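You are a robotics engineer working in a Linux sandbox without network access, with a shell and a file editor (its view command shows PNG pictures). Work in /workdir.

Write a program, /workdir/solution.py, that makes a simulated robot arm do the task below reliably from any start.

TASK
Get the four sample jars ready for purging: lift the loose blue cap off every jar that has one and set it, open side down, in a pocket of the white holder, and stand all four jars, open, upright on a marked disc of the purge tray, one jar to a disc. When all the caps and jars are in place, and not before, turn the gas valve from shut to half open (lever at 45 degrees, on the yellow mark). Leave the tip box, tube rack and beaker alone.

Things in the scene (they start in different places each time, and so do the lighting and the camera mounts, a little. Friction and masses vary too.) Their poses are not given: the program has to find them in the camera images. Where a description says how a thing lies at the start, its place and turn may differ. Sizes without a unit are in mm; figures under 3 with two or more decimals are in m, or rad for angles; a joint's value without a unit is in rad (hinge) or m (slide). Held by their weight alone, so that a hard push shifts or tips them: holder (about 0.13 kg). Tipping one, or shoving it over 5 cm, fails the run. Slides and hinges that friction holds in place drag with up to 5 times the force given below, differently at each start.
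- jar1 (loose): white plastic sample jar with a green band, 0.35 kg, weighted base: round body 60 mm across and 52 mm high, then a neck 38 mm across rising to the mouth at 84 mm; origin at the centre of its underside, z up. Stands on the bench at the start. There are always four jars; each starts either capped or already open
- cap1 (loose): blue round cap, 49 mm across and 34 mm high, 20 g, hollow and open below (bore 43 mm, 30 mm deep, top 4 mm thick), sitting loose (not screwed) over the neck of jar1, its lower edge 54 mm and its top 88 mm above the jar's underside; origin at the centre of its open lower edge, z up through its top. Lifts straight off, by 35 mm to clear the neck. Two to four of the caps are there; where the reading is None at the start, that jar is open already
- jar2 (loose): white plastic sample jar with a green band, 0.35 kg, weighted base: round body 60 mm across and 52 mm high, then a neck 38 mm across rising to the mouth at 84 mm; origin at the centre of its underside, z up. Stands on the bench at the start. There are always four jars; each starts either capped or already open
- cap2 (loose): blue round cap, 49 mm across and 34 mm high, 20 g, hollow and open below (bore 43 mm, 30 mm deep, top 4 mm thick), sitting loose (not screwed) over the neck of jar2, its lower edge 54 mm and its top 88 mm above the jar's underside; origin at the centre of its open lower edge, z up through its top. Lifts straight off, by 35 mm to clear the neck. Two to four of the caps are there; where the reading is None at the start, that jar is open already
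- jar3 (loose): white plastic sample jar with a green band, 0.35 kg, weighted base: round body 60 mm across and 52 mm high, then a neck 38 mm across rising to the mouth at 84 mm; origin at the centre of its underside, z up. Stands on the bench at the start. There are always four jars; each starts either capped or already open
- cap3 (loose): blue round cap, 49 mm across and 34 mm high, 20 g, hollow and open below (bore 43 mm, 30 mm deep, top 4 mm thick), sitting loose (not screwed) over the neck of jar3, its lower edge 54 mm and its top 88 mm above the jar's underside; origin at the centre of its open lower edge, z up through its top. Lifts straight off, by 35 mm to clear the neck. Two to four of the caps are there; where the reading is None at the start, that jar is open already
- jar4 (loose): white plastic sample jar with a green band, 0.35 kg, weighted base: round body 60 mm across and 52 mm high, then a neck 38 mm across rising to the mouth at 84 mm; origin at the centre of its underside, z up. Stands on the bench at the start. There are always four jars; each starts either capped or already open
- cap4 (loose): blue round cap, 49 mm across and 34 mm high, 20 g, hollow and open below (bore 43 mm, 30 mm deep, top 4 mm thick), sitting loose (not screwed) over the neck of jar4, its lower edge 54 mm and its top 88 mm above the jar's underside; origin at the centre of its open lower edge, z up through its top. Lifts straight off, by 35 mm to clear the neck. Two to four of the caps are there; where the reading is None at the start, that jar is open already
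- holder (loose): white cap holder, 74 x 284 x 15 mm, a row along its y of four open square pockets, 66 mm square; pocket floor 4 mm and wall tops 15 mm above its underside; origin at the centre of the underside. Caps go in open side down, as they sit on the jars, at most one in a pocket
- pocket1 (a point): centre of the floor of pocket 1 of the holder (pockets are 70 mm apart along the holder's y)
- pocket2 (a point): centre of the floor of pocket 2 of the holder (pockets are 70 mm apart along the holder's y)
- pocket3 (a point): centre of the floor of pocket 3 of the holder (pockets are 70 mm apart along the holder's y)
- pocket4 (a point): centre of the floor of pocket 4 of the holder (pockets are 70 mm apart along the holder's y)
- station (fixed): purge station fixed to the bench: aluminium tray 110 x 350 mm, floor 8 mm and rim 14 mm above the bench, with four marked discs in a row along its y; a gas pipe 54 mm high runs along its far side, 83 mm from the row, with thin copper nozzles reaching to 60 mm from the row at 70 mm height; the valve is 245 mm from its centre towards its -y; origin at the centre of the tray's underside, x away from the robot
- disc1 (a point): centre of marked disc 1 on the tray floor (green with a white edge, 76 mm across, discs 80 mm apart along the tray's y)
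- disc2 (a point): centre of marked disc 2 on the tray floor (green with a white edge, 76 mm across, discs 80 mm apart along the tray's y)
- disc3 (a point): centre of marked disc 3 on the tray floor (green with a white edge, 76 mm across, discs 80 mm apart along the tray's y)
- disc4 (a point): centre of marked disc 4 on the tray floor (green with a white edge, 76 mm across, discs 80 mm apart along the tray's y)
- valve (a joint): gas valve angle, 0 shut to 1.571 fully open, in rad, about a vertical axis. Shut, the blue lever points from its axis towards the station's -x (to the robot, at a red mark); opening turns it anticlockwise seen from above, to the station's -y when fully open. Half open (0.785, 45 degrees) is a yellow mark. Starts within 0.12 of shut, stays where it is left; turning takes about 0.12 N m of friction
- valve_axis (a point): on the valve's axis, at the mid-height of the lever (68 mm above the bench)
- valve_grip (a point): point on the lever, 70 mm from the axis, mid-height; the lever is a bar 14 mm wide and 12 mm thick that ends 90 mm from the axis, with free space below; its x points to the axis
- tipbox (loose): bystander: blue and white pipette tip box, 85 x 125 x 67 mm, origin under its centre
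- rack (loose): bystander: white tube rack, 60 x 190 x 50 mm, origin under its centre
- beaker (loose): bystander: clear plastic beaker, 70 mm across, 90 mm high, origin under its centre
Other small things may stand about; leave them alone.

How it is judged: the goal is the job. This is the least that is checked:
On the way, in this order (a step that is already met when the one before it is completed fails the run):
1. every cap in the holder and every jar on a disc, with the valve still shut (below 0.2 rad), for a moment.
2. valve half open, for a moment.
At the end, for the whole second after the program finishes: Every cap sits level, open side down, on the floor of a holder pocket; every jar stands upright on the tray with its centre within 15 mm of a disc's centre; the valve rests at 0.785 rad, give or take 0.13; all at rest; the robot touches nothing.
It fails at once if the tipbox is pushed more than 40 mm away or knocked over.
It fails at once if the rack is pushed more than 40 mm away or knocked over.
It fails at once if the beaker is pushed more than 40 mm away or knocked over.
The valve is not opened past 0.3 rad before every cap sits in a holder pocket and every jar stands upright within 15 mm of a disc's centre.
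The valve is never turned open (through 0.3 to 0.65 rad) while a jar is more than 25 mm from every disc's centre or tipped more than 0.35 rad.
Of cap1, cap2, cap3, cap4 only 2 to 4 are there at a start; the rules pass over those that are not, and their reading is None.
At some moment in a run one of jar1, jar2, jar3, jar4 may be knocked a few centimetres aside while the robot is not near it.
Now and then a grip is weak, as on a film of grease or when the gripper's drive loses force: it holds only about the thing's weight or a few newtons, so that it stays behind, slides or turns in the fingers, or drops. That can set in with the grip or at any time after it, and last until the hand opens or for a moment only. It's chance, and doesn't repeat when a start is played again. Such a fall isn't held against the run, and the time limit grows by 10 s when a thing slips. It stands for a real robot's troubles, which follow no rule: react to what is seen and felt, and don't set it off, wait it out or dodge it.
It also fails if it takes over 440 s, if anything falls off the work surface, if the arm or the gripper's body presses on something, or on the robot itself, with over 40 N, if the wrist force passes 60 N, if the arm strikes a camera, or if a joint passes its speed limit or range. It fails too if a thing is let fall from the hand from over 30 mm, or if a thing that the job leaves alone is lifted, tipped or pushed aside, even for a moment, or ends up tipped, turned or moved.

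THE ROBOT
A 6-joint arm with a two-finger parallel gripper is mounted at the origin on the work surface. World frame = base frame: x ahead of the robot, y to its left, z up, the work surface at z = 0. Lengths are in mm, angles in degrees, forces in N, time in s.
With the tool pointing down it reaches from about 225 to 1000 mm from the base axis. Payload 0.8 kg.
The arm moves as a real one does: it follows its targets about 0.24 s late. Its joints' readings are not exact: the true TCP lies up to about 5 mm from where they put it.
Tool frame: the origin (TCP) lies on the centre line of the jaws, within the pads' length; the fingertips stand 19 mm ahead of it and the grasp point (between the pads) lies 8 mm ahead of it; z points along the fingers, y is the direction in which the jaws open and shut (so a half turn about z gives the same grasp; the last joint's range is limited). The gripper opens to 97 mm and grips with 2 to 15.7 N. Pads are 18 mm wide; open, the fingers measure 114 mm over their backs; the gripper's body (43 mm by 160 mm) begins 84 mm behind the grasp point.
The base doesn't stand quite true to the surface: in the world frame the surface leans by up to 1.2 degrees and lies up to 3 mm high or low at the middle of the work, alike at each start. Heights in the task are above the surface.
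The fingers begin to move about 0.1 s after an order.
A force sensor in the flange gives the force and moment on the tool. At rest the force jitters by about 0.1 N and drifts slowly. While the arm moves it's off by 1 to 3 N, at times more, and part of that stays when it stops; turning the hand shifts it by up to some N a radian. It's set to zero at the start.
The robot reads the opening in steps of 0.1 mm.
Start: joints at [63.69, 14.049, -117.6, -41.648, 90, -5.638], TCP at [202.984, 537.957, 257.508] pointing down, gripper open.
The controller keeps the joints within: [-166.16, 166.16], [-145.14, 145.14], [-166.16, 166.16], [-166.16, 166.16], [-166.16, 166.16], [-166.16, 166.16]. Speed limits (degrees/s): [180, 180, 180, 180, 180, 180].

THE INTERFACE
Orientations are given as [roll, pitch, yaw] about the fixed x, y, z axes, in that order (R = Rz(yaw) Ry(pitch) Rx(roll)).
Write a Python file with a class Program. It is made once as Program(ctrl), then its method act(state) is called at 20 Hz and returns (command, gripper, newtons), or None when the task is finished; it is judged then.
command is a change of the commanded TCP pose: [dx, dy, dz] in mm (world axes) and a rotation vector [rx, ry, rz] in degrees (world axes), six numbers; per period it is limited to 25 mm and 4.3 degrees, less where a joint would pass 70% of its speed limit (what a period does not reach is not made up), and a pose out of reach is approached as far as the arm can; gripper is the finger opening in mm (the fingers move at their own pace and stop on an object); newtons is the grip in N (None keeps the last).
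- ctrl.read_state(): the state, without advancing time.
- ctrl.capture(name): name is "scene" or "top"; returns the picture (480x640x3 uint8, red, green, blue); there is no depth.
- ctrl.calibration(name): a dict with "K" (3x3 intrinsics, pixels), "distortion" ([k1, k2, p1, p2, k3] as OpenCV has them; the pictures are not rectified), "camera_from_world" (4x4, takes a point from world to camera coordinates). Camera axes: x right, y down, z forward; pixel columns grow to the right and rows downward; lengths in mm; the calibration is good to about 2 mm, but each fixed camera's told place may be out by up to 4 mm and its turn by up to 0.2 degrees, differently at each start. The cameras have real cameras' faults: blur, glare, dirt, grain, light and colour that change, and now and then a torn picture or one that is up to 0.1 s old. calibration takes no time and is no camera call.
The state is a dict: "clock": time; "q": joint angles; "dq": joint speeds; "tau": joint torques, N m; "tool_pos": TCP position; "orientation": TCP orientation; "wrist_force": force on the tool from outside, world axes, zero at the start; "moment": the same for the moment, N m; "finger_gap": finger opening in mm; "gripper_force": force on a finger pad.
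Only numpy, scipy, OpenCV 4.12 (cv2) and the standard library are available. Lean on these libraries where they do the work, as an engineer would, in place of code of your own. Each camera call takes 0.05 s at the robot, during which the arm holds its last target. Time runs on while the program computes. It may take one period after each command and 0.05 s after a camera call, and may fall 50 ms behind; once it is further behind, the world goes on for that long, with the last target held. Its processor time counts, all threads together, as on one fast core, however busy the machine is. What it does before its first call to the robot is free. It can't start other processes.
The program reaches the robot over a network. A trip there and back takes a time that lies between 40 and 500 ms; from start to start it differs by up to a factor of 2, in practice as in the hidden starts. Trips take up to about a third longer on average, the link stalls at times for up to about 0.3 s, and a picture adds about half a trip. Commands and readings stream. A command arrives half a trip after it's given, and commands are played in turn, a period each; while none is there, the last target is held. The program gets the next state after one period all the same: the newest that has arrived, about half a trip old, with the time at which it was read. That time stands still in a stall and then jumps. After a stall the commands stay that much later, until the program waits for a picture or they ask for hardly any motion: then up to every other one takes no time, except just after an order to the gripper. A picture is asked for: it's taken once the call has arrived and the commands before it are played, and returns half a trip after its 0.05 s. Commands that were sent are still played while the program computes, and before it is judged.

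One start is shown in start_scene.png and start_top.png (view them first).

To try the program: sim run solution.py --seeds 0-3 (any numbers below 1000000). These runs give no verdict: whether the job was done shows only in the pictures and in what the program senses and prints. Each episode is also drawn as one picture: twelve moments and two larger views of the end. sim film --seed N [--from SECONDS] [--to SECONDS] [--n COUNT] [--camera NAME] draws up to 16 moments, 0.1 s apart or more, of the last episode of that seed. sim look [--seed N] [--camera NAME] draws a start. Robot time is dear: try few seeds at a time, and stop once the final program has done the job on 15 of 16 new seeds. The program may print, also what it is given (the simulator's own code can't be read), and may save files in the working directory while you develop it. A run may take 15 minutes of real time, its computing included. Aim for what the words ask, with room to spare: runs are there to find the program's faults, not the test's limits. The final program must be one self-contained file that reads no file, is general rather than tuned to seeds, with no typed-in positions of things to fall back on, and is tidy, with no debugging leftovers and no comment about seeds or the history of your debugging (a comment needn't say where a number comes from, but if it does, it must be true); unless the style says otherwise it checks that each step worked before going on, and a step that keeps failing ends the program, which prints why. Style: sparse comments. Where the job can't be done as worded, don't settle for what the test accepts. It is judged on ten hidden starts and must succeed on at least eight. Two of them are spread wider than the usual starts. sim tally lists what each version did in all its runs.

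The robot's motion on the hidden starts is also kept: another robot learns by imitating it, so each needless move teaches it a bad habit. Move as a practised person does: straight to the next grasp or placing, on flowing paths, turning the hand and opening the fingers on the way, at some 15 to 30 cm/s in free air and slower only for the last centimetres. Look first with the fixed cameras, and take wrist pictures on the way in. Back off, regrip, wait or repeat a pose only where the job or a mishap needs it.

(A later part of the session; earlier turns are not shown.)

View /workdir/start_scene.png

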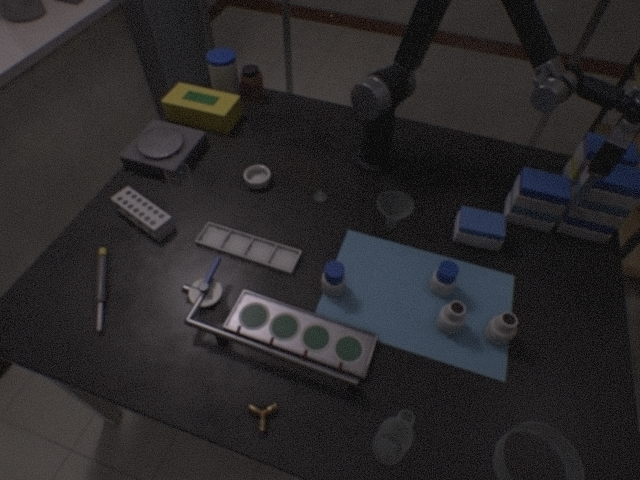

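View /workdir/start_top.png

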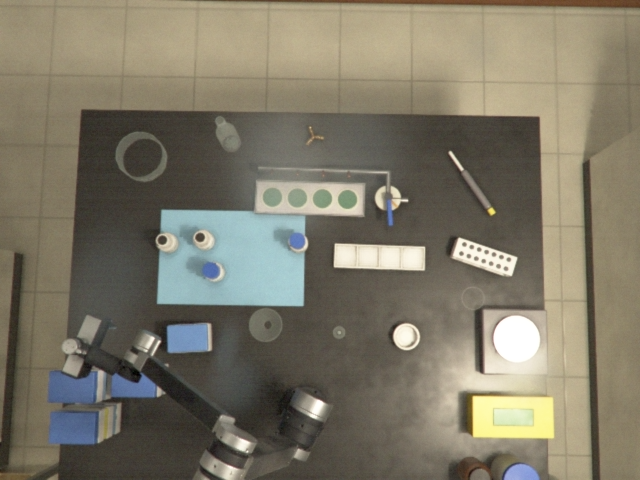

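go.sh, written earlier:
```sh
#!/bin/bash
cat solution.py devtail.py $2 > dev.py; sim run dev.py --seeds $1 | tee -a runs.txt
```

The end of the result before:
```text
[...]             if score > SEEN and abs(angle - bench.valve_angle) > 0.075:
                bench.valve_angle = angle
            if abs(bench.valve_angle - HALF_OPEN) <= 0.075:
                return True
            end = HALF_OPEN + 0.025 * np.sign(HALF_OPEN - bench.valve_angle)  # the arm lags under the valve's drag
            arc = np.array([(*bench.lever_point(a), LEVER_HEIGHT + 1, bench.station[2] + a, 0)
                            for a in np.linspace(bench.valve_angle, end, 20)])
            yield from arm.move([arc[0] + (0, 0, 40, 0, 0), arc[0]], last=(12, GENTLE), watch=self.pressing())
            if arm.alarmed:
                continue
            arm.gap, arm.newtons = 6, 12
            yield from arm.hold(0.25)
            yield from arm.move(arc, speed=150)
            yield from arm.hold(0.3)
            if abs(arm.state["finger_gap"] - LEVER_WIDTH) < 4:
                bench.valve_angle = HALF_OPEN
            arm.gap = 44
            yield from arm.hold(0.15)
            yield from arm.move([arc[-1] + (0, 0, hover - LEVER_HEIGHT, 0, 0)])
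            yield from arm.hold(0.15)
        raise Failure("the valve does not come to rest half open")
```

```bash
cd /workdir; cat > t10.py <<'E'
import glob
from lg import *
from solution import *
np.set_printoptions(precision=2)
loc_true=[];loc_false=[];wide=[]
for f in glob.glob('logs/*.pkl'):
    R=load(f[5:-4]);P=[r for r in R if r[0]=='pic' and r[1]=='scene']
    if not isinstance(P[-1][5]['jars'][0],dict) or len(P[-1][4])<5: continue
    for r in P[1:]:
        if r[4] is None or r[4][0]<250: continue
        b=bench(R,r);v=View(b.cameras[1],r[2]);first=View(b.cameras[1],P[0][2])
        for j in b.jars:
            s,p=v.find(j.shape,around(j.xy,8,2));tgt=distance(j.xy,r[4])<10
            if tgt: loc_true.append((round(float(s),2),j.capped,f[5:-4],round(r[3]['clock'])))
            for d in ((45,0),(-45,0),(0,45),(0,-45),(30,30),(-30,30),(30,-30),(-30,-30)):
                if tgt and distance([k.xy for k in b.jars],j.xy+d).min()>30: loc_false.append(v.find(j.shape,around(j.xy+d,8,2))[0])
            poses=around(j.xy,132,4);poses=poses[distance(poses[:,None],[k.xy for k in b.jars if k is not j]).min(1)>52]
            poses=poses[distance(poses,j.xy)>25]
            for cap in b.caps:
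                poses=poses[distance(poses,v.camera.locate(v.camera.project(np.r_[cap.xy,cap.base+34]),j.shape.top))>20]
            n=v.score(j.shape,poses)-np.maximum(first.score(j.shape,poses),0);s2,p2=v.find(j.shape,poses[[np.argmax(n)]])
            wide.append((round(float(min(s2,n.max()+.15)),2),j.capped,round(float(s),2),b.hidden(r[4],np.r_[p2[:2],86]),f[5:-4],round(r[3]['clock']),p2[:2].round().tolist()))
print(len(loc_true),sorted(loc_true)[:14]);print(np.sort(loc_false)[-12:],len(loc_false))
print(len(wide));[print(w) for w in sorted(wide)[::-1][:28]]
E
python3 t10.py
```

```text
70 [(0.28, False, '481895', 41), (0.29, False, '481895', 40), (0.32, True, '481895', 22), (0.35, False, '481895', 15), (0.36, False, '481895', 51), (0.36, False, '481895', 68), (0.36, True, '481895', 5), (0.36, True, '481895', 58), (0.42, False, '481895', 33), (0.44, True, '278613', 149), (0.46, False, '481895', 45), (0.51, False, '278613', 158), (0.53, True, '539412', 100), (0.6, True, '329798', 39)]
[0.27 0.28 0.28 0.28 0.29 0.3  0.3  0.3  0.31 0.34 0.35 0.42] 556
344
(0.9, True, -0.02, False, '574455', 36, [413.0, 339.0])
(0.89, True, 0.9, False, '574455', 36, [413.0, 339.0])
(0.74, True, 0.57, False, '329798', 30, [518.0, 390.0])
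(0.74, True, -0.11, False, '329798', 30, [518.0, 390.0])
(0.45, False, 0.48, False, '656513', 42, [501.0, -173.0])
(0.44, False, 0.72, False, '278613', 170, [609.0, -176.0])
(0.41, False, 0.54, True, '656513', 57, [498.0, -121.0])
(0.4, True, 0.78, True, '374872', 29, [313.0, 320.0])
(0.4, False, 0.95, False, '574455', 72, [493.0, -72.0])
(0.4, False, 0.94, False, '574455', 72, [493.0, -71.0])
(0.4, False, 0.86, True, '292045', 63, [295.0, 326.0])
(0.4, False, 0.84, False, '656513', 61, [494.0, -55.0])
(0.4, False, 0.84, False, '656513', 57, [493.0, -53.0])
(0.4, False, 0.7, False, '656513', 61, [494.0, -55.0])
(0.39, False, 0.93, False, '539412', 109, [534.0, -245.0])
(0.38, False, 0.66, False, '656513', 57, [494.0, -54.0])
(0.37, True, 0.77, True, '329798', 39, [509.0, 404.0])
(0.37, False, 0.94, False, '539412', 132, [564.0, -126.0])
(0.37, False, 0.93, False, '539412', 132, [564.0, -127.0])
(0.37, False, 0.93, False, '539412', 92, [535.0, -247.0])
(0.37, False, 0.65, False, '656513', 35, [499.0, -121.0])
(0.37, False, 0.43, False, '656513', 35, [499.0, -121.0])
(0.36, True, 0.73, False, '329798', 31, [504.0, 400.0])
(0.36, False, 0.93, False, '539412', 137, [564.0, -127.0])
(0.36, False, 0.93, False, '539412', 100, [535.0, -247.0])
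(0.36, False, 0.92, False, '539412', 125, [573.0, -55.0])
(0.36, False, 0.88, True, '329798', 70, [545.0, 380.0])
(0.36, False, 0.85, False, '656513', 50, [493.0, -44.0])
```

```bash
cd /workdir; python3 an.py 481895; python3 pic.py 481895 3 6 7 8
```

View /workdir/pics/o.png

```text
== 481895
s 4.7 0 [401. 209.] C0.37(-0,-4) hJ0.37(-1,-0) hC0.36(1,-1) C0.31(0,0)
s 15.0 1 [400. 207.] C0.38(1,-3) hJ0.33(-0,0) hJ0.35(0,-0) C0.30(0,-1) p0.71(0,3)
s 22.3 1 [485. 348.] hC0.61(-1,-2) hJ0.08(-9,-4) D0.44(-1,1) hC0.32(-1,-1) p0.52(2,3)
s 33.0 1 [485. 348.] hC0.58(-2,-2) hJ-0.05(5,10) D0.44(-1,1) hJ0.42(-2,0) p0.41(2,1) p0.40(1,2)
s 40.2 1 [362. 300.] C0.34(0,-4) hJ0.29(1,0) D0.73(-1,1) D0.03(3,2) p0.60(-0,2) p0.67(-3,3)
s 40.7 1 [362. 300.] C0.38(-1,-2) hJ0.28(-0,-1) D0.67(-0,1) J0.54(-1,0) p0.57(3,3) p0.71(-2,4)
s 44.9 1 [567.  53.] C0.35(-1,-5) J0.34(-1,-0) hD0.64(-1,1) hJ0.46(0,-0) p0.62(-1,1) p0.63(0,4)
s 51.3 1 [362. 300.] C0.37(-1,-5) hJ0.36(0,-1) D0.75(-1,1) D0.58(0,1) p0.51(4,6) p0.62(0,4)
s 58.3 1 [485. 448.] hC0.36(-2,-2) D0.44(0,1) D0.70(-0,1) D0.51(0,1) p0.61(-1,2) p0.69(-0,3)
s 68.3 1 [485. 448.] hJ0.36(-3,0) D0.47(0,2) D0.68(-1,1) D0.48(-0,1) p0.63(-2,1) p0.57(-2,3) p0.42(2,4)
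s 75.5 1 [ 464. -136.] D0.42(2,2) D0.46(0,2) D0.72(0,1) D0.58(-0,1) hp0.55(-0,4) hp0.54(-1,4) hp0.19(0,7)
s 80.0 1 [ 480. -187.] D0.43(1,1) D0.47(-0,1) D0.70(-1,1) D0.53(0,1) hp-0.07(-8,-15) hp0.50(6,7) hp0.43(-1,5) valve 0.51/0.753
t 82.7 1 [ 304. -372.] D0.85(3,2) D0.81(1,2) D0.87(-0,1) D0.86(1,1) p0.94(-1,-0) p0.95(-1,-0) p0.94(-3,-1) valve 0.91/0.748
t 83.3 1 [ 304. -372.] D0.85(3,2) D0.81(1,2) D0.87(-0,1) D0.86(1,1) p0.95(-2,-0) p0.95(-1,-0) p0.94(-3,-1) valve 0.90/0.750
```

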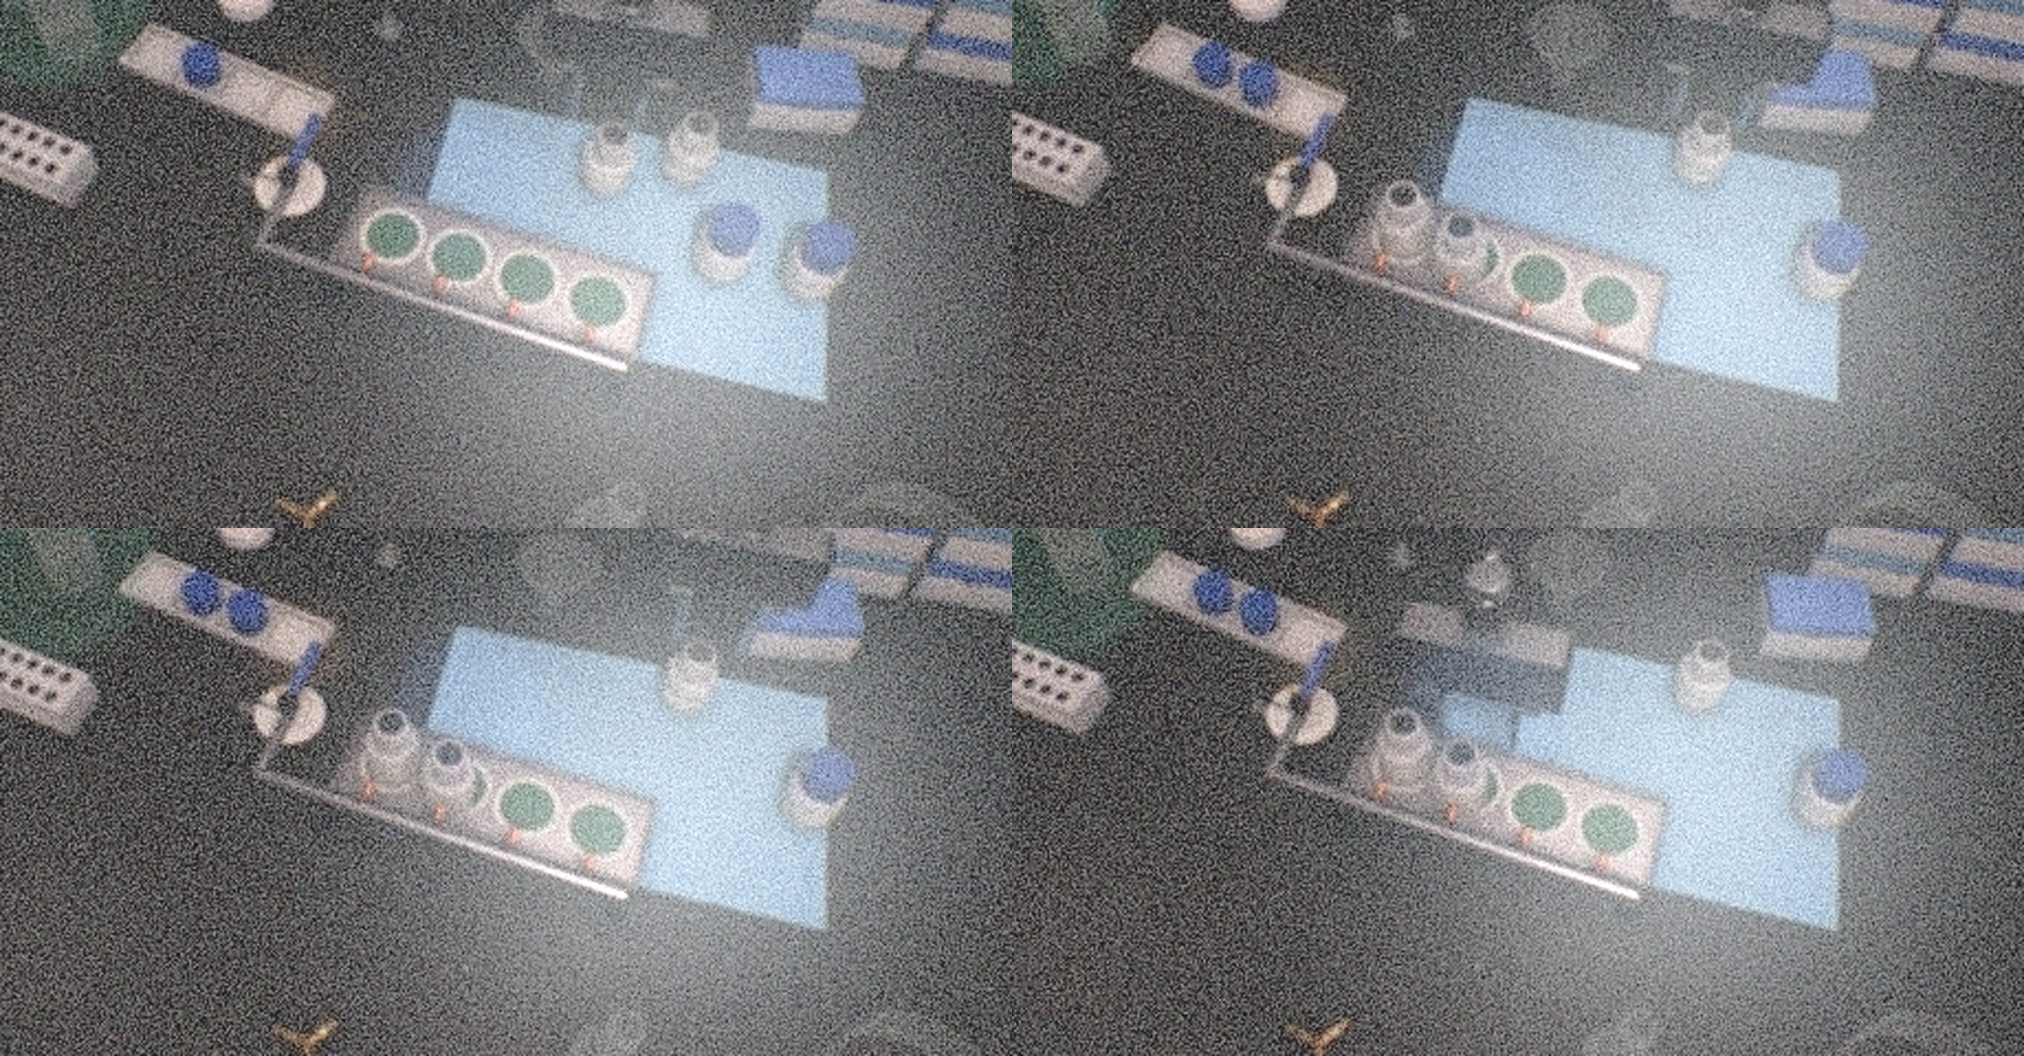

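```bash
cd /workdir; cp solution.py sol_keep.py; for v in "0.35 * wide" "0.12 * wide + 0.7 * spread" "0.05 * wide + 1.0 * spread"; do cp sol_keep.py solution.py; python3 - "$v" <<'E'
import sys
s=open('solution.py').read()
s=s.replace('''        self.cues = {"blue"''','''        spread = np.sqrt(cv2.blur((grey + 10 - wide) ** 2, (13, 13)))
        self.cues = {"blue"''').replace('-grey / (0.35 * wide)','(wide - grey) / (%s)'%sys.argv[1])
open('solution.py','w').write(s)
E
echo "== $v"; python3 t10.py | grep -v True,.*True, | cut -c1-330 | head -14; python3 t7.py | tail -1; done; cp sol_keep.py solution.py
```

```text
== 0.35 * wide
[0.27 0.28 0.28 0.28 0.29 0.3  0.3  0.3  0.31 0.34 0.35 0.42] 556
344
(0.9, True, -0.02, False, '574455', 36, [413.0, 339.0])
(0.89, True, 0.9, False, '574455', 36, [413.0, 339.0])
(0.74, True, 0.57, False, '329798', 30, [518.0, 390.0])
(0.74, True, -0.11, False, '329798', 30, [518.0, 390.0])
(0.45, False, 0.48, False, '656513', 42, [501.0, -173.0])
(0.44, False, 0.72, False, '278613', 170, [609.0, -176.0])
(0.41, False, 0.54, True, '656513', 57, [498.0, -121.0])
(0.4, False, 0.95, False, '574455', 72, [493.0, -72.0])
(0.4, False, 0.94, False, '574455', 72, [493.0, -71.0])
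(0.4, False, 0.86, True, '292045', 63, [295.0, 326.0])
(0.4, False, 0.84, False, '656513', 61, [494.0, -55.0])
(0.4, False, 0.84, False, '656513', 57, [493.0, -53.0])
[ 1.03  0.3   0.24  0.17  0.36 -0.19 -0.02  0.51  0.34] [1.86 0.77 0.95 0.93 0.95 0.86 0.7  0.99 0.98]
== 0.12 * wide + 0.7 * spread
[0.37 0.37 0.39 0.39 0.4  0.4  0.41 0.42 0.42 0.44 0.44 0.45] 556
344
(0.9, True, -0.02, False, '574455', 36, [413.0, 339.0])
(0.89, True, 0.9, False, '574455', 36, [413.0, 339.0])
(0.74, True, 0.57, False, '329798', 30, [518.0, 390.0])
(0.74, True, -0.11, False, '329798', 30, [518.0, 390.0])
(0.5, False, 0.97, False, '574455', 72, [493.0, -71.0])
(0.5, False, 0.96, False, '574455', 72, [493.0, -71.0])
(0.5, False, 0.86, False, '278613', 170, [609.0, -176.0])
(0.48, False, 0.91, True, '292045', 63, [295.0, 326.0])
(0.48, False, 0.68, False, '656513', 42, [500.0, -174.0])
(0.46, False, 0.89, False, '656513', 57, [493.0, -53.0])
(0.46, False, 0.76, False, '656513', 57, [494.0, -53.0])
(0.46, False, 0.71, True, '656513', 57, [499.0, -174.0])
[ 1.12  0.44  0.24  0.34  0.36 -0.19 -0.03  0.51  0.34] [1.88 0.83 0.96 0.94 0.95 0.85 0.7  0.99 0.98]
== 0.05 * wide + 1.0 * spread
[0.42 0.42 0.43 0.43 0.44 0.45 0.45 0.46 0.47 0.51 0.51 0.53] 556
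344
(0.9, True, -0.02, False, '574455', 36, [413.0, 339.0])
(0.89, True, 0.9, False, '574455', 36, [413.0, 339.0])
(0.74, True, 0.57, False, '329798', 30, [518.0, 390.0])
(0.74, True, -0.11, False, '329798', 30, [518.0, 390.0])
(0.54, False, 0.94, False, '374872', 66, [717.0, -14.0])
(0.54, False, 0.94, False, '374872', 66, [717.0, -14.0])
(0.54, False, 0.94, False, '374872', 66, [717.0, -14.0])
(0.54, False, 0.94, False, '374872', 66, [717.0, -14.0])
(0.53, False, 0.96, False, '574455', 68, [569.0, -47.0])
(0.51, False, 0.96, False, '574455', 72, [493.0, -71.0])
(0.51, False, 0.88, False, '278613', 170, [609.0, -176.0])
(0.5, False, 0.96, False, '574455', 72, [493.0, -71.0])
[ 1.12  0.46  0.24  0.37  0.36 -0.19 -0.02  0.51  0.34] [1.88 1.04 0.95 0.94 0.95 0.85 0.7  0.99 0.98]
```

```bash
cd /workdir; cat > ed.py <<'E'
s=open('solution.py').read()
def rep(a,b):
    global s
    assert s.count(a)==1,a
    s=s.replace(a,b)
def between(a,b,new):
    global s
    i=s.index(a);j=s.index(b,i);s=s[:i]+new+s[j:]
rep('SEEN, FAINT = 0.2, 0.35','SEEN, FAINT, SURE = 0.2, 0.35, 0.55')
rep('ROOM = 26.0','KNOCK = 70.0  # how far a jar may have been knocked since it was last seen\nROOM = 26.0')
between('    def follow(self','        for cap in self.caps:\n            if not (cap.checked','''    def search_nearby(self, view, jar):
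        """The best new match for a jar around its believed place, leaving out other things that look like it."""
        poses = around(jar.xy, 132, 4)
        poses = poses[distance(poses[:, None], [j.xy for j in self.jars if j is not jar]).min(1) > 52]
        for cap in self.caps:
            lookalike = view.camera.locate(view.camera.project(np.r_[cap.xy, cap.base + CAP.top]), jar.shape.top)
            poses = poses[distance(poses, lookalike) > 40]
        novelty = view.score(jar.shape, poses) - np.maximum(self.first_scene.score(jar.shape, poses), 0)
        score, pose = view.find(jar.shape, poses[[np.argmax(novelty)]])
        return (score if novelty.max() > SEEN else 0), pose[:2]

    def follow(self, view, jar, may_be_hidden):
        """Look for a jar where it should be, then nearby, and take note of where it is."""
        bias = jar.bias if jar.capped else 0
        here, pose = view.find(jar.shape, around(jar.xy, 8, 2))
        shift = distance(pose[:2] + bias, jar.xy)
        if shift >= 10:
            here = 0
        if here < SURE:
            there, xy = self.search_nearby(view, jar)
            if there > max(SURE if may_be_hidden else FAINT, here + 0.15):
                jar.move_to(xy, self.floor(xy))
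                jar.xy = view.find(jar.shape, around(xy, 8, 2))[1][:2] + bias
                return Seen.MOVED
        if may_be_hidden or jar.faint:
            return Seen.AS_BELIEVED
        if here < SEEN:
            return Seen.MISSING
        if jar.lean is None and (shift > 4 or not jar.capped):
            jar.xy = pose[:2] + bias
        return Seen.AS_BELIEVED

    def check(self, view, hand, needed):
        """Compare a scene view with what is believed. The needed things must show; others may be hidden."""
        seen = [Seen.AS_BELIEVED]
        for jar in self.jars:
            result = self.follow(view, jar, jar not in needed and self.hidden(hand, np.r_[jar.xy, 86]))
            if jar in needed or result == Seen.MOVED:
                seen.append(result)
''')
rep('''    def obstacles(self, without=None):
        """Rows of x, y, radius and height."""
        rows = [(*j.xy, 30, j.base + JAR_TOP) for j in self.jars if j is not without]''','''    def obstacles(self, without=None, slack=0.0):
        """Rows of x, y, radius and height. Jars that stand on the open bench are widened by the slack."""
        rows = [(*j.xy, 30 + (0 if j.base else slack), j.base + JAR_TOP) for j in self.jars if j is not without]''')
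rep('self.bench.obstacles(), max(gap','self.bench.obstacles(slack=KNOCK), max(gap')
rep('''    margins = np.clip(np.minimum(gaps[0, 0], gaps[0, -1]) - 2, 0, 14)''','''    margins = np.clip(np.minimum(gaps[0, 0], gaps[0, -1]) - 2, 0, 14)''')
rep('''    heights = np.where(gaps < margins, obstacles[:, 3] + CLEAR, low).max(2)
    heights = np.maximum(heights, low)
''','''    heights = np.where(gaps < margins, obstacles[:, 3] + CLEAR, 0).max(2, initial=low)
''')
rep('''        return free[0] if distance(free[0], xy) < 50 else free[:bench.cap_count - sum(not c.loose for c in others)][-1]''','''        to_place = bench.cap_count - sum(not c.loose for c in others)
        return free[0] if distance(free[0], xy) < 50 else free[:to_place][-1]''')
rep('''    inside: float
    outside: float
    turns: bool = False''','''    inside: float  # how far from the edge the cue is read
    outside: float
    oriented: bool = False''')
s=s.replace('shape.turns','shape.oriented')
open('solution.py','w').write(s)
E
python3 ed.py; awk 'length>120{print FILENAME": "FNR}' solution.py
cat > t11.py <<'E'
import glob,time
from lg import *
from solution import *
T=[]
for f in glob.glob('logs/*.pkl'):
    R=load(f[5:-4]);P=[r for r in R if r[0]=='pic' and r[1]=='scene']
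    if not isinstance(P[-1][5]['jars'][0],dict) or len(P[-1][4])<5: continue
    for r in P[1:]:
        if r[4] is None or r[4][0]<250: continue
        b=bench(R,r);t=time.time();v=View(b.cameras[1],r[2]);b.first_scene=View(b.cameras[1],P[0][2])
        old=[j.xy for j in b.jars];need=[j for j in b.jars if distance(j.xy,r[4])<10] or b.jars+b.caps
        s=b.check(v,r[4],need);T.append(time.time()-t)
        if s: print(f,round(r[3]['clock']),s.name,[round(float(distance(o,j.xy))) for o,j in zip(old,b.jars)])
print(len(T),np.mean(T),max(T))
E
python3 t11.py; python3 t7.py | grep -c MISSING
sed 's/PLAN/{0:0.5,4:0.55}/; s/grip.width + 1.5/grip.width + 4/; s/left = 3/left = 6/; s/left == 3/left == 6/' drop.py > d1.py; ./go.sh 12 d1.py
```

```text
logs/574455.pkl 36 MOVED [1, 82, 0, 0]
logs/481895.pkl 40 MOVED [0, 1, 0, 17]
logs/329798.pkl 30 MOVED [0, 68, 3, 0]
86 0.022364513818607774 0.042894840240478516
0
seed 12: ran (101.55 s, 0.74 s of it while the program computed)
  peaks (forces smoothed over 0.04 s; joint_speed as a share of its limit): {'wrist_N': 10.23, 'joint_speed': 0.24}
  printed:
    key 539412
    survey [] []
    forced drop 49 8.0 [502. -27.  80.  -0.   0.]
    9.3 s: a cap slipped
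    survey [([509.0, -7.0], 0, 0, True, False)] []
    survey [([469.0, -296.0], 4, 0, False, False)] []
    forced drop 38 50.5667 [559.  70. 123.  -0.  -0.]
    51.9 s: a jar slipped
    53.2 s: a jar has moved
    Done: caps in the holder, jars on the discs, valve half open.
    t 98.5833
seed 12 drawn, picture: /workdir/pics/film_89_12.png
1 run
```

```bash
cd /workdir; cat > d4.py <<'E'

_Log = Program
class Program(_Log):
    once=True
    def survey(s, find):
        super().survey(find)
        print('survey', [(c.xy.round().tolist(), round(float(c.base)), c.turns, c.axis, c.loose) for c in s.bench.caps])
    def serve(s,jar):
        if not s.once:
            if not any(c.loose for c in s.bench.caps): raise Failure('test over')
            yield from super().serve(jar); return
        s.once=False;b=s.bench;arm=s.arm
        yield from s.travel(jar.xy,106,75); yield from s.look([jar])
        src=np.r_[jar.xy,54]; yield from s.grasp(src,CAP_GRIP,jar)
        spot=np.array([520.,10]); yield from s.carry(src,np.r_[spot,0],CAP_GRIP,b.obstacles(),-1.1)
        closed=False;n=0
        for c in s.turn_cap(spot,2):
            yield c
            closed|=c[1]<45; n+=closed and c[1]>60
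            if n==5: break
        yield from arm.move([arm.pose+(0,0,50,0,0),np.r_[spot,110,arm.pose[3],0]])
        raise Mishap('laid')
E
./go.sh 12 d4.py
```

```text
seed 12: ran (83.39 s, 1.11 s of it while the program computed)
  peaks (forces smoothed over 0.04 s; joint_speed as a share of its limit): {'wrist_N': 3.49, 'joint_speed': 0.41}
  printed:
    key 539412
    survey []
    16.7 s: laid
    survey [([526.0, 15.0], 0, 1, np.float64(1.975695510527096), True)]
    29.1 s: turning over a fallen cap
    survey [([534.0, 14.0], 0, 2, None, True)]
    49.4 s: turning over a fallen cap
    survey [([532.0, 14.0], 0, 0, None, True)]
    survey [([469.0, -297.0], 4, 0, None, False)]
    Stopped: test over
    t 79.5833
seed 12 drawn, picture: /workdir/pics/film_90_12.png
1 run
```

```bash
cd /workdir; sim run solution.py --seeds 1000-1007 | tee final.txt | grep -v drawn
```

```text
seed 1000: ran (76.68 s, 0.45 s of it while the program computed)
  peaks (forces smoothed over 0.04 s; joint_speed as a share of its limit): {'wrist_N': 9.87, 'joint_speed': 0.22}
  printed:
    31.3 s: a jar slipped
    56.9 s: a jar has moved
    Done: caps in the holder, jars on the discs, valve half open.
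seed 1001: ran (102.71 s, 0.66 s of it while the program computed)
  peaks (forces smoothed over 0.04 s; joint_speed as a share of its limit): {'wrist_N': 16.48, 'joint_speed': 0.24}
  printed:
    17.1 s: a jar slipped
    21.9 s: a jar slipped
    59.7 s: a jar has moved
    Done: caps in the holder, jars on the discs, valve half open.
seed 1002: ran (82.74 s, 0.45 s of it while the program computed)
  peaks (forces smoothed over 0.04 s; joint_speed as a share of its limit): {'wrist_N': 11.53, 'joint_speed': 0.22}
  printed:
    53.4 s: a jar has moved
    Done: caps in the holder, jars on the discs, valve half open.
seed 1003: ran (78.79 s, 0.44 s of it while the program computed)
  peaks (forces smoothed over 0.04 s; joint_speed as a share of its limit): {'wrist_N': 10.31, 'joint_speed': 0.23}
  printed:
    13.0 s: a jar has moved
    Done: caps in the holder, jars on the discs, valve half open.
seed 1004: ran (67.27 s, 0.38 s of it while the program computed)
  peaks (forces smoothed over 0.04 s; joint_speed as a share of its limit): {'wrist_N': 11.64, 'joint_speed': 0.22}
  printed:
    11.7 s: a jar has moved
    Done: caps in the holder, jars on the discs, valve half open.
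seed 1005: ran (56.23 s, 0.47 s of it while the program computed)
  peaks (forces smoothed over 0.04 s; joint_speed as a share of its limit): {'wrist_N': 10.92, 'joint_speed': 0.22}
  printed:
    Done: caps in the holder, jars on the discs, valve half open.
seed 1006: ran (64.83 s, 0.43 s of it while the program computed)
  peaks (forces smoothed over 0.04 s; joint_speed as a share of its limit): {'wrist_N': 12.17, 'joint_speed': 0.22}
  printed:
    34.4 s: a jar has moved
    Done: caps in the holder, jars on the discs, valve half open.
seed 1007: ran (62.33 s, 0.41 s of it while the program computed)
  peaks (forces smoothed over 0.04 s; joint_speed as a share of its limit): {'wrist_N': 10.52, 'joint_speed': 0.22}
  printed:
    26.6 s: a jar has moved
    47.2 s: a jar slipped
    Done: caps in the holder, jars on the discs, valve half open.
8 run
```

```bash
cd /workdir; sim run solution.py --seeds 1008-1015 | tee -a final.txt | grep -v drawn; python3 - <<'E'
import re,cv2,numpy as np
F=re.findall(r'seed (\d+) drawn, picture: (\S+)',open('final.txt').read())
for h in (0,1):
    o=[]
    for s,f in F[h*8:h*8+8]:
        im=cv2.imread(f);c=np.hstack([im[790:970,190:490],im[815:995,700:1000]]);c=cv2.resize(c,None,fx=1.7,fy=1.7,interpolation=cv2.INTER_CUBIC)
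        cv2.putText(c,s,(5,20),0,.7,(0,255,255),2);o.append(c)
    cv2.imwrite(f'pics/end{h}.png',np.vstack([np.hstack(o[i:i+2]) for i in range(0,8,2)]))
E
sim tally | tail -5
```

View /workdir/pics/end0.png

View /workdir/pics/end1.png

```text
seed 1008: ran (61.14 s, 0.42 s of it while the program computed)
  peaks (forces smoothed over 0.04 s; joint_speed as a share of its limit): {'wrist_N': 12.36, 'joint_speed': 0.22}
  printed:
    25.3 s: a jar has moved
    Done: caps in the holder, jars on the discs, valve half open.
seed 1009: ran (59.27 s, 0.42 s of it while the program computed)
  peaks (forces smoothed over 0.04 s; joint_speed as a share of its limit): {'wrist_N': 14.38, 'joint_speed': 0.22}
  printed:
    12.0 s: a jar has moved
    Done: caps in the holder, jars on the discs, valve half open.
seed 1010: ran (98.68 s, 0.88 s of it while the program computed)
  peaks (forces smoothed over 0.04 s; joint_speed as a share of its limit): {'wrist_N': 19.97, 'joint_speed': 0.37}
  printed:
    30.8 s: a jar has moved
    37.0 s: a jar slipped
    50.4 s: a jar has moved
    50.4 s: a jar has moved
    55.0 s: a jar slipped
    55.6 s: a jar has moved
    55.6 s: a jar has moved
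    60.5 s: a jar slipped
    72.2 s: a jar slipped
    84.2 s: a jar slipped
    92.2 s: a jar has moved
    92.2 s: a jar has moved
    96.9 s: a jar slipped
    Stopped: a step keeps failing: a jar slipped
seed 1011: ran (84.24 s, 0.42 s of it while the program computed)
  peaks (forces smoothed over 0.04 s; joint_speed as a share of its limit): {'wrist_N': 13.58, 'joint_speed': 0.23}
  printed:
    8.0 s: a cap slipped
    18.0 s: a jar has moved
    Done: caps in the holder, jars on the discs, valve half open.
seed 1012: ran (74.62 s, 0.43 s of it while the program computed)
  peaks (forces smoothed over 0.04 s; joint_speed as a share of its limit): {'wrist_N': 12.06, 'joint_speed': 0.21}
  printed:
    29.4 s: a jar has moved
    Done: caps in the holder, jars on the discs, valve half open.
seed 1013: ran (94.41 s, 0.57 s of it while the program computed)
  peaks (forces smoothed over 0.04 s; joint_speed as a share of its limit): {'wrist_N': 9.68, 'joint_speed': 0.22}
  printed:
    15.2 s: a jar slipped
    19.1 s: a jar slipped
    41.0 s: a jar has moved
    Done: caps in the holder, jars on the discs, valve half open.
seed 1014: ran (80.26 s, 0.44 s of it while the program computed)
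  peaks (forces smoothed over 0.04 s; joint_speed as a share of its limit): {'wrist_N': 13.86, 'joint_speed': 0.29}
  printed:
    34.0 s: a jar slipped
    43.4 s: a jar has moved
    Done: caps in the holder, jars on the discs, valve half open.
seed 1015: ran (119.08 s, 0.97 s of it while the program computed)
  peaks (forces smoothed over 0.04 s; joint_speed as a share of its limit): {'wrist_N': 10.6, 'joint_speed': 0.31}
  printed:
    46.5 s: a jar has moved
    46.5 s: a jar has moved
    49.6 s: a jar or a cap is not where it should be
    70.7 s: a jar has moved
    73.0 s: a jar or a cap is not where it should be
    78.6 s: a jar has moved
    81.8 s: a jar slipped
    86.9 s: a jar has moved
    90.0 s: a jar slipped
    95.2 s: a jar has moved
    98.5 s: a jar slipped
    Done: caps in the holder, jars on the discs, valve half open.
8 run
version 9, probe.py: 48 runs, on seeds 100-147; peak wrist force 0 N, highest fall 0 mm, largest shift of a thing to be left alone 0 mm
version 10, dev.py: 6 runs, on seeds 20-25; peak wrist force 25 N, highest fall 0 mm, largest shift of a thing to be left alone 0 mm
version 11, dev.py: 1 runs, on seeds 12; peak wrist force 10 N, highest fall 37 mm, largest shift of a thing to be left alone 0 mm
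version 12, dev.py: 1 runs, on seeds 12; peak wrist force 4 N, highest fall 1 mm, largest shift of a thing to be left alone 0 mm
version 13, solution.py as it stands: 16 runs, on seeds 1000-1015; peak wrist force 20 N, highest fall 12 mm, largest shift of a thing to be left alone 0 mm
```

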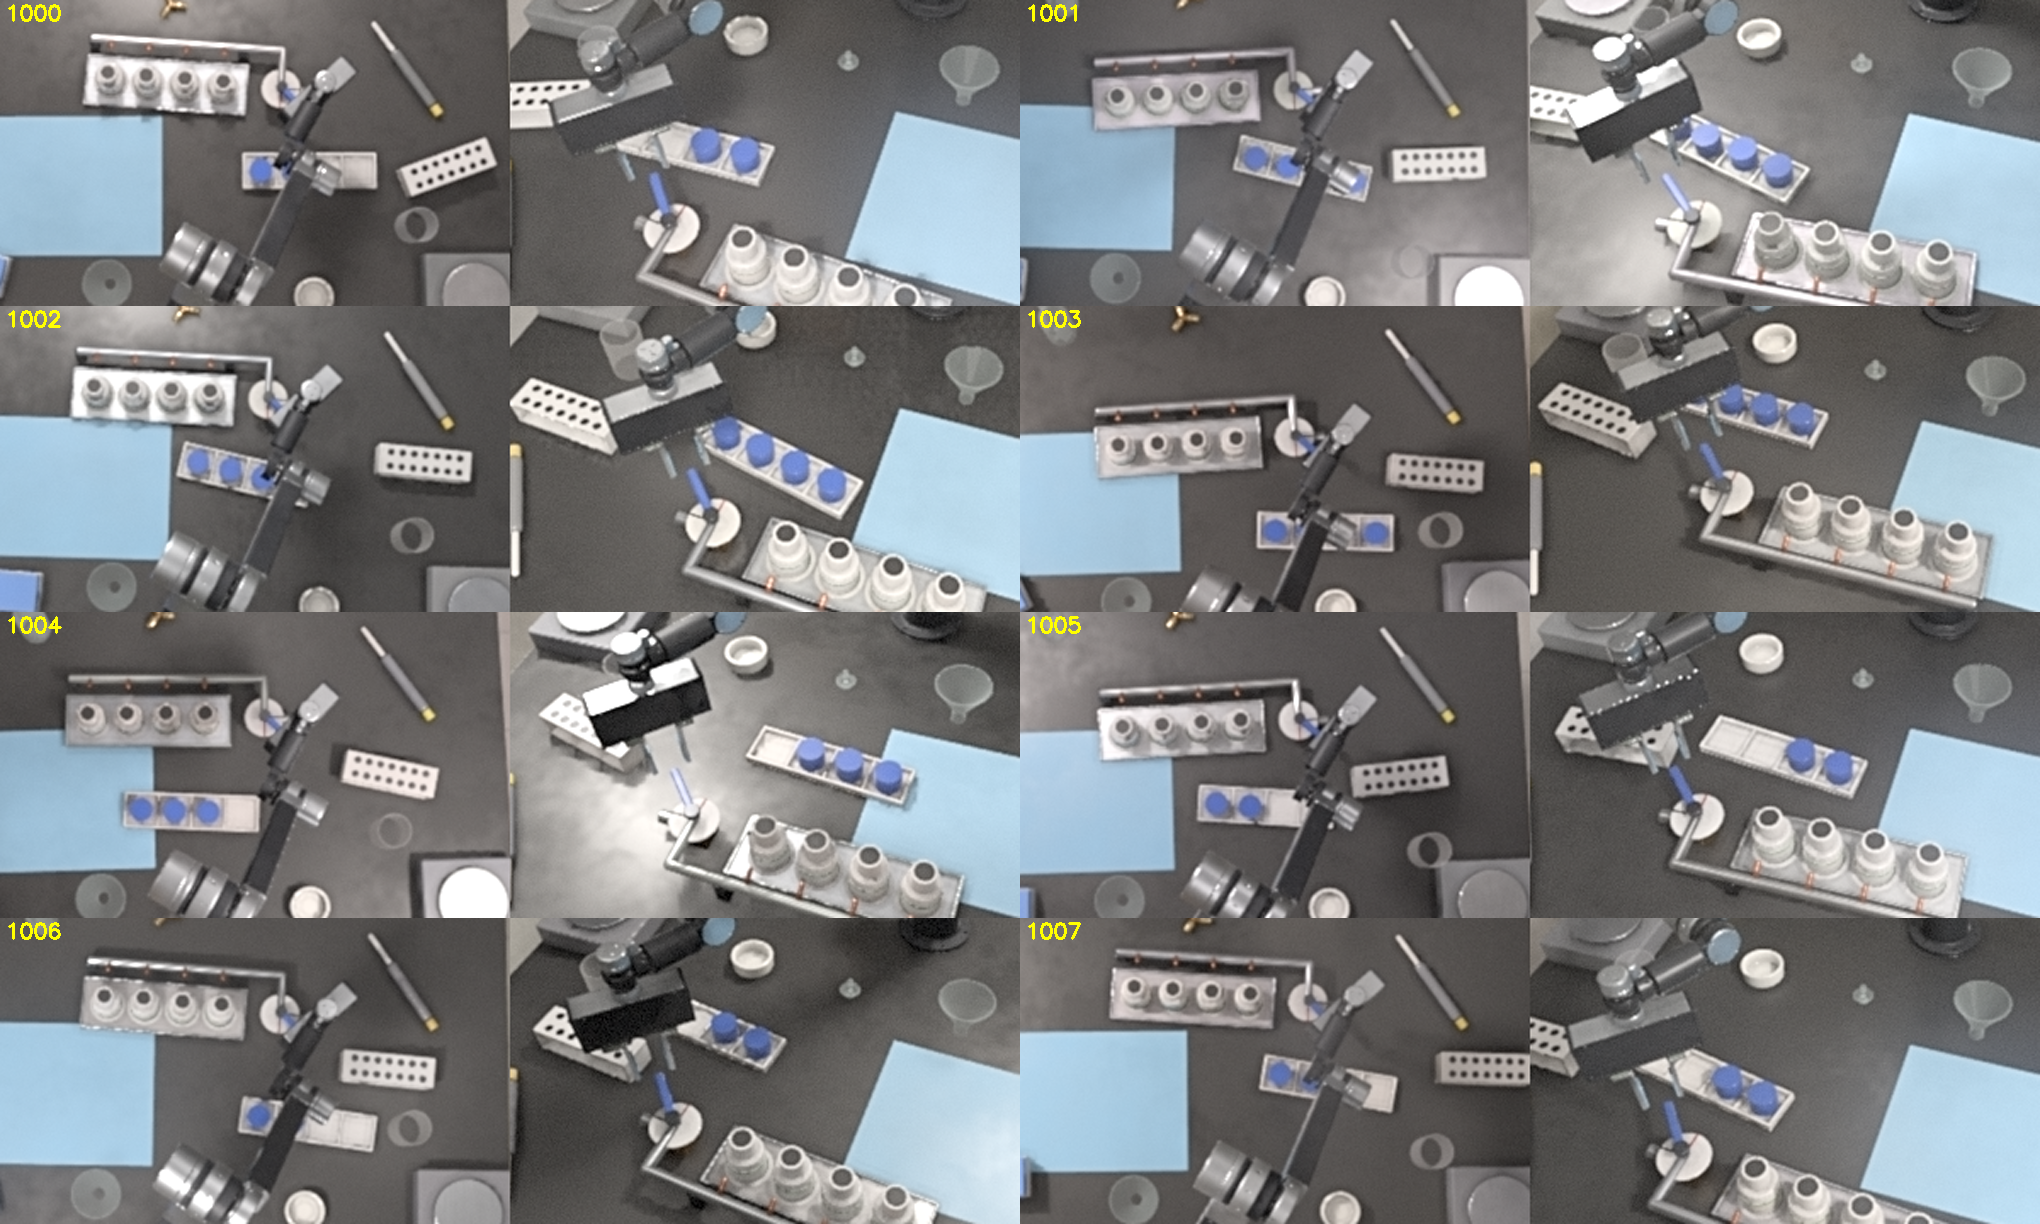

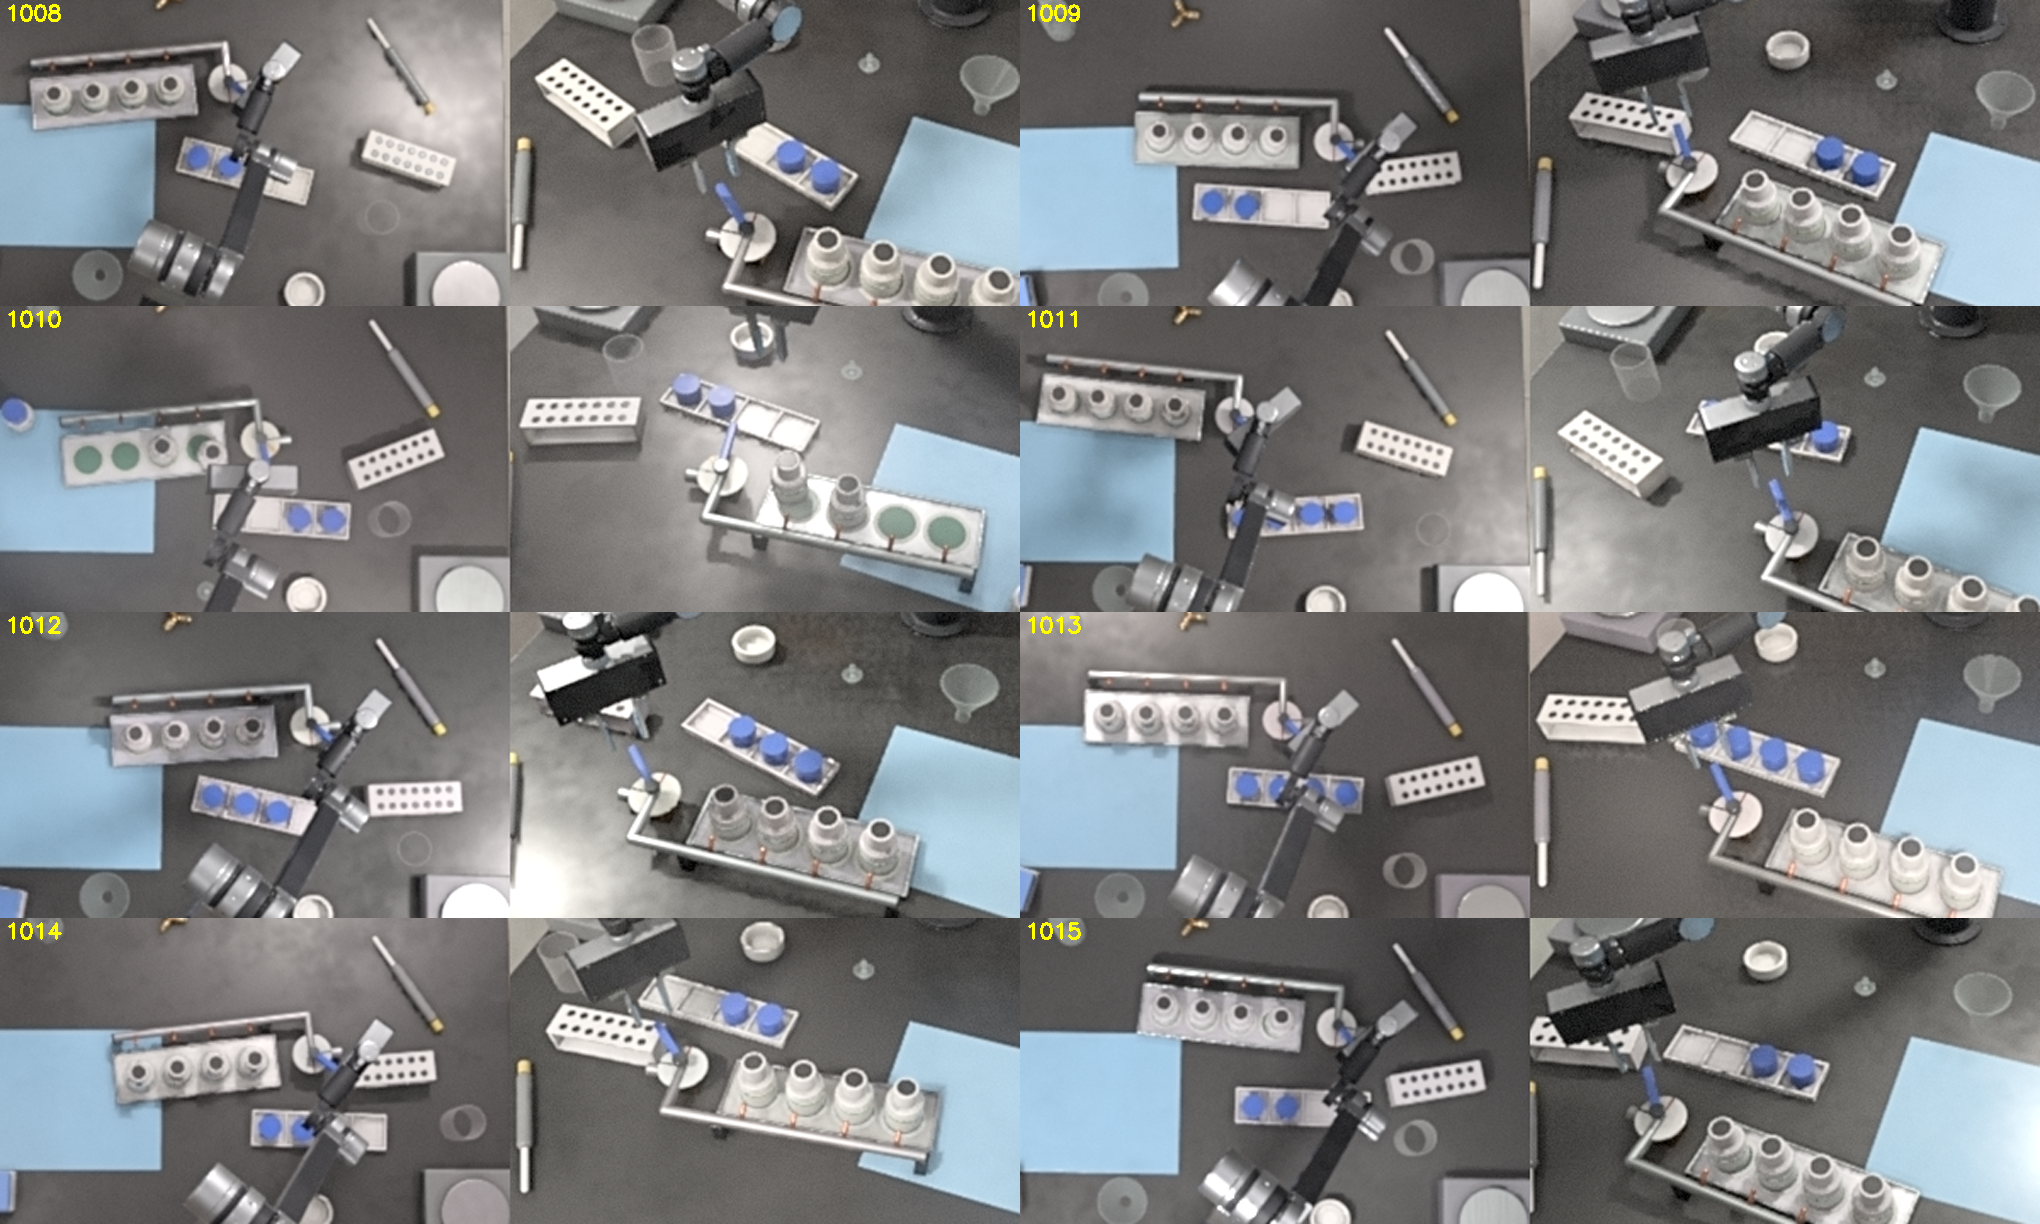

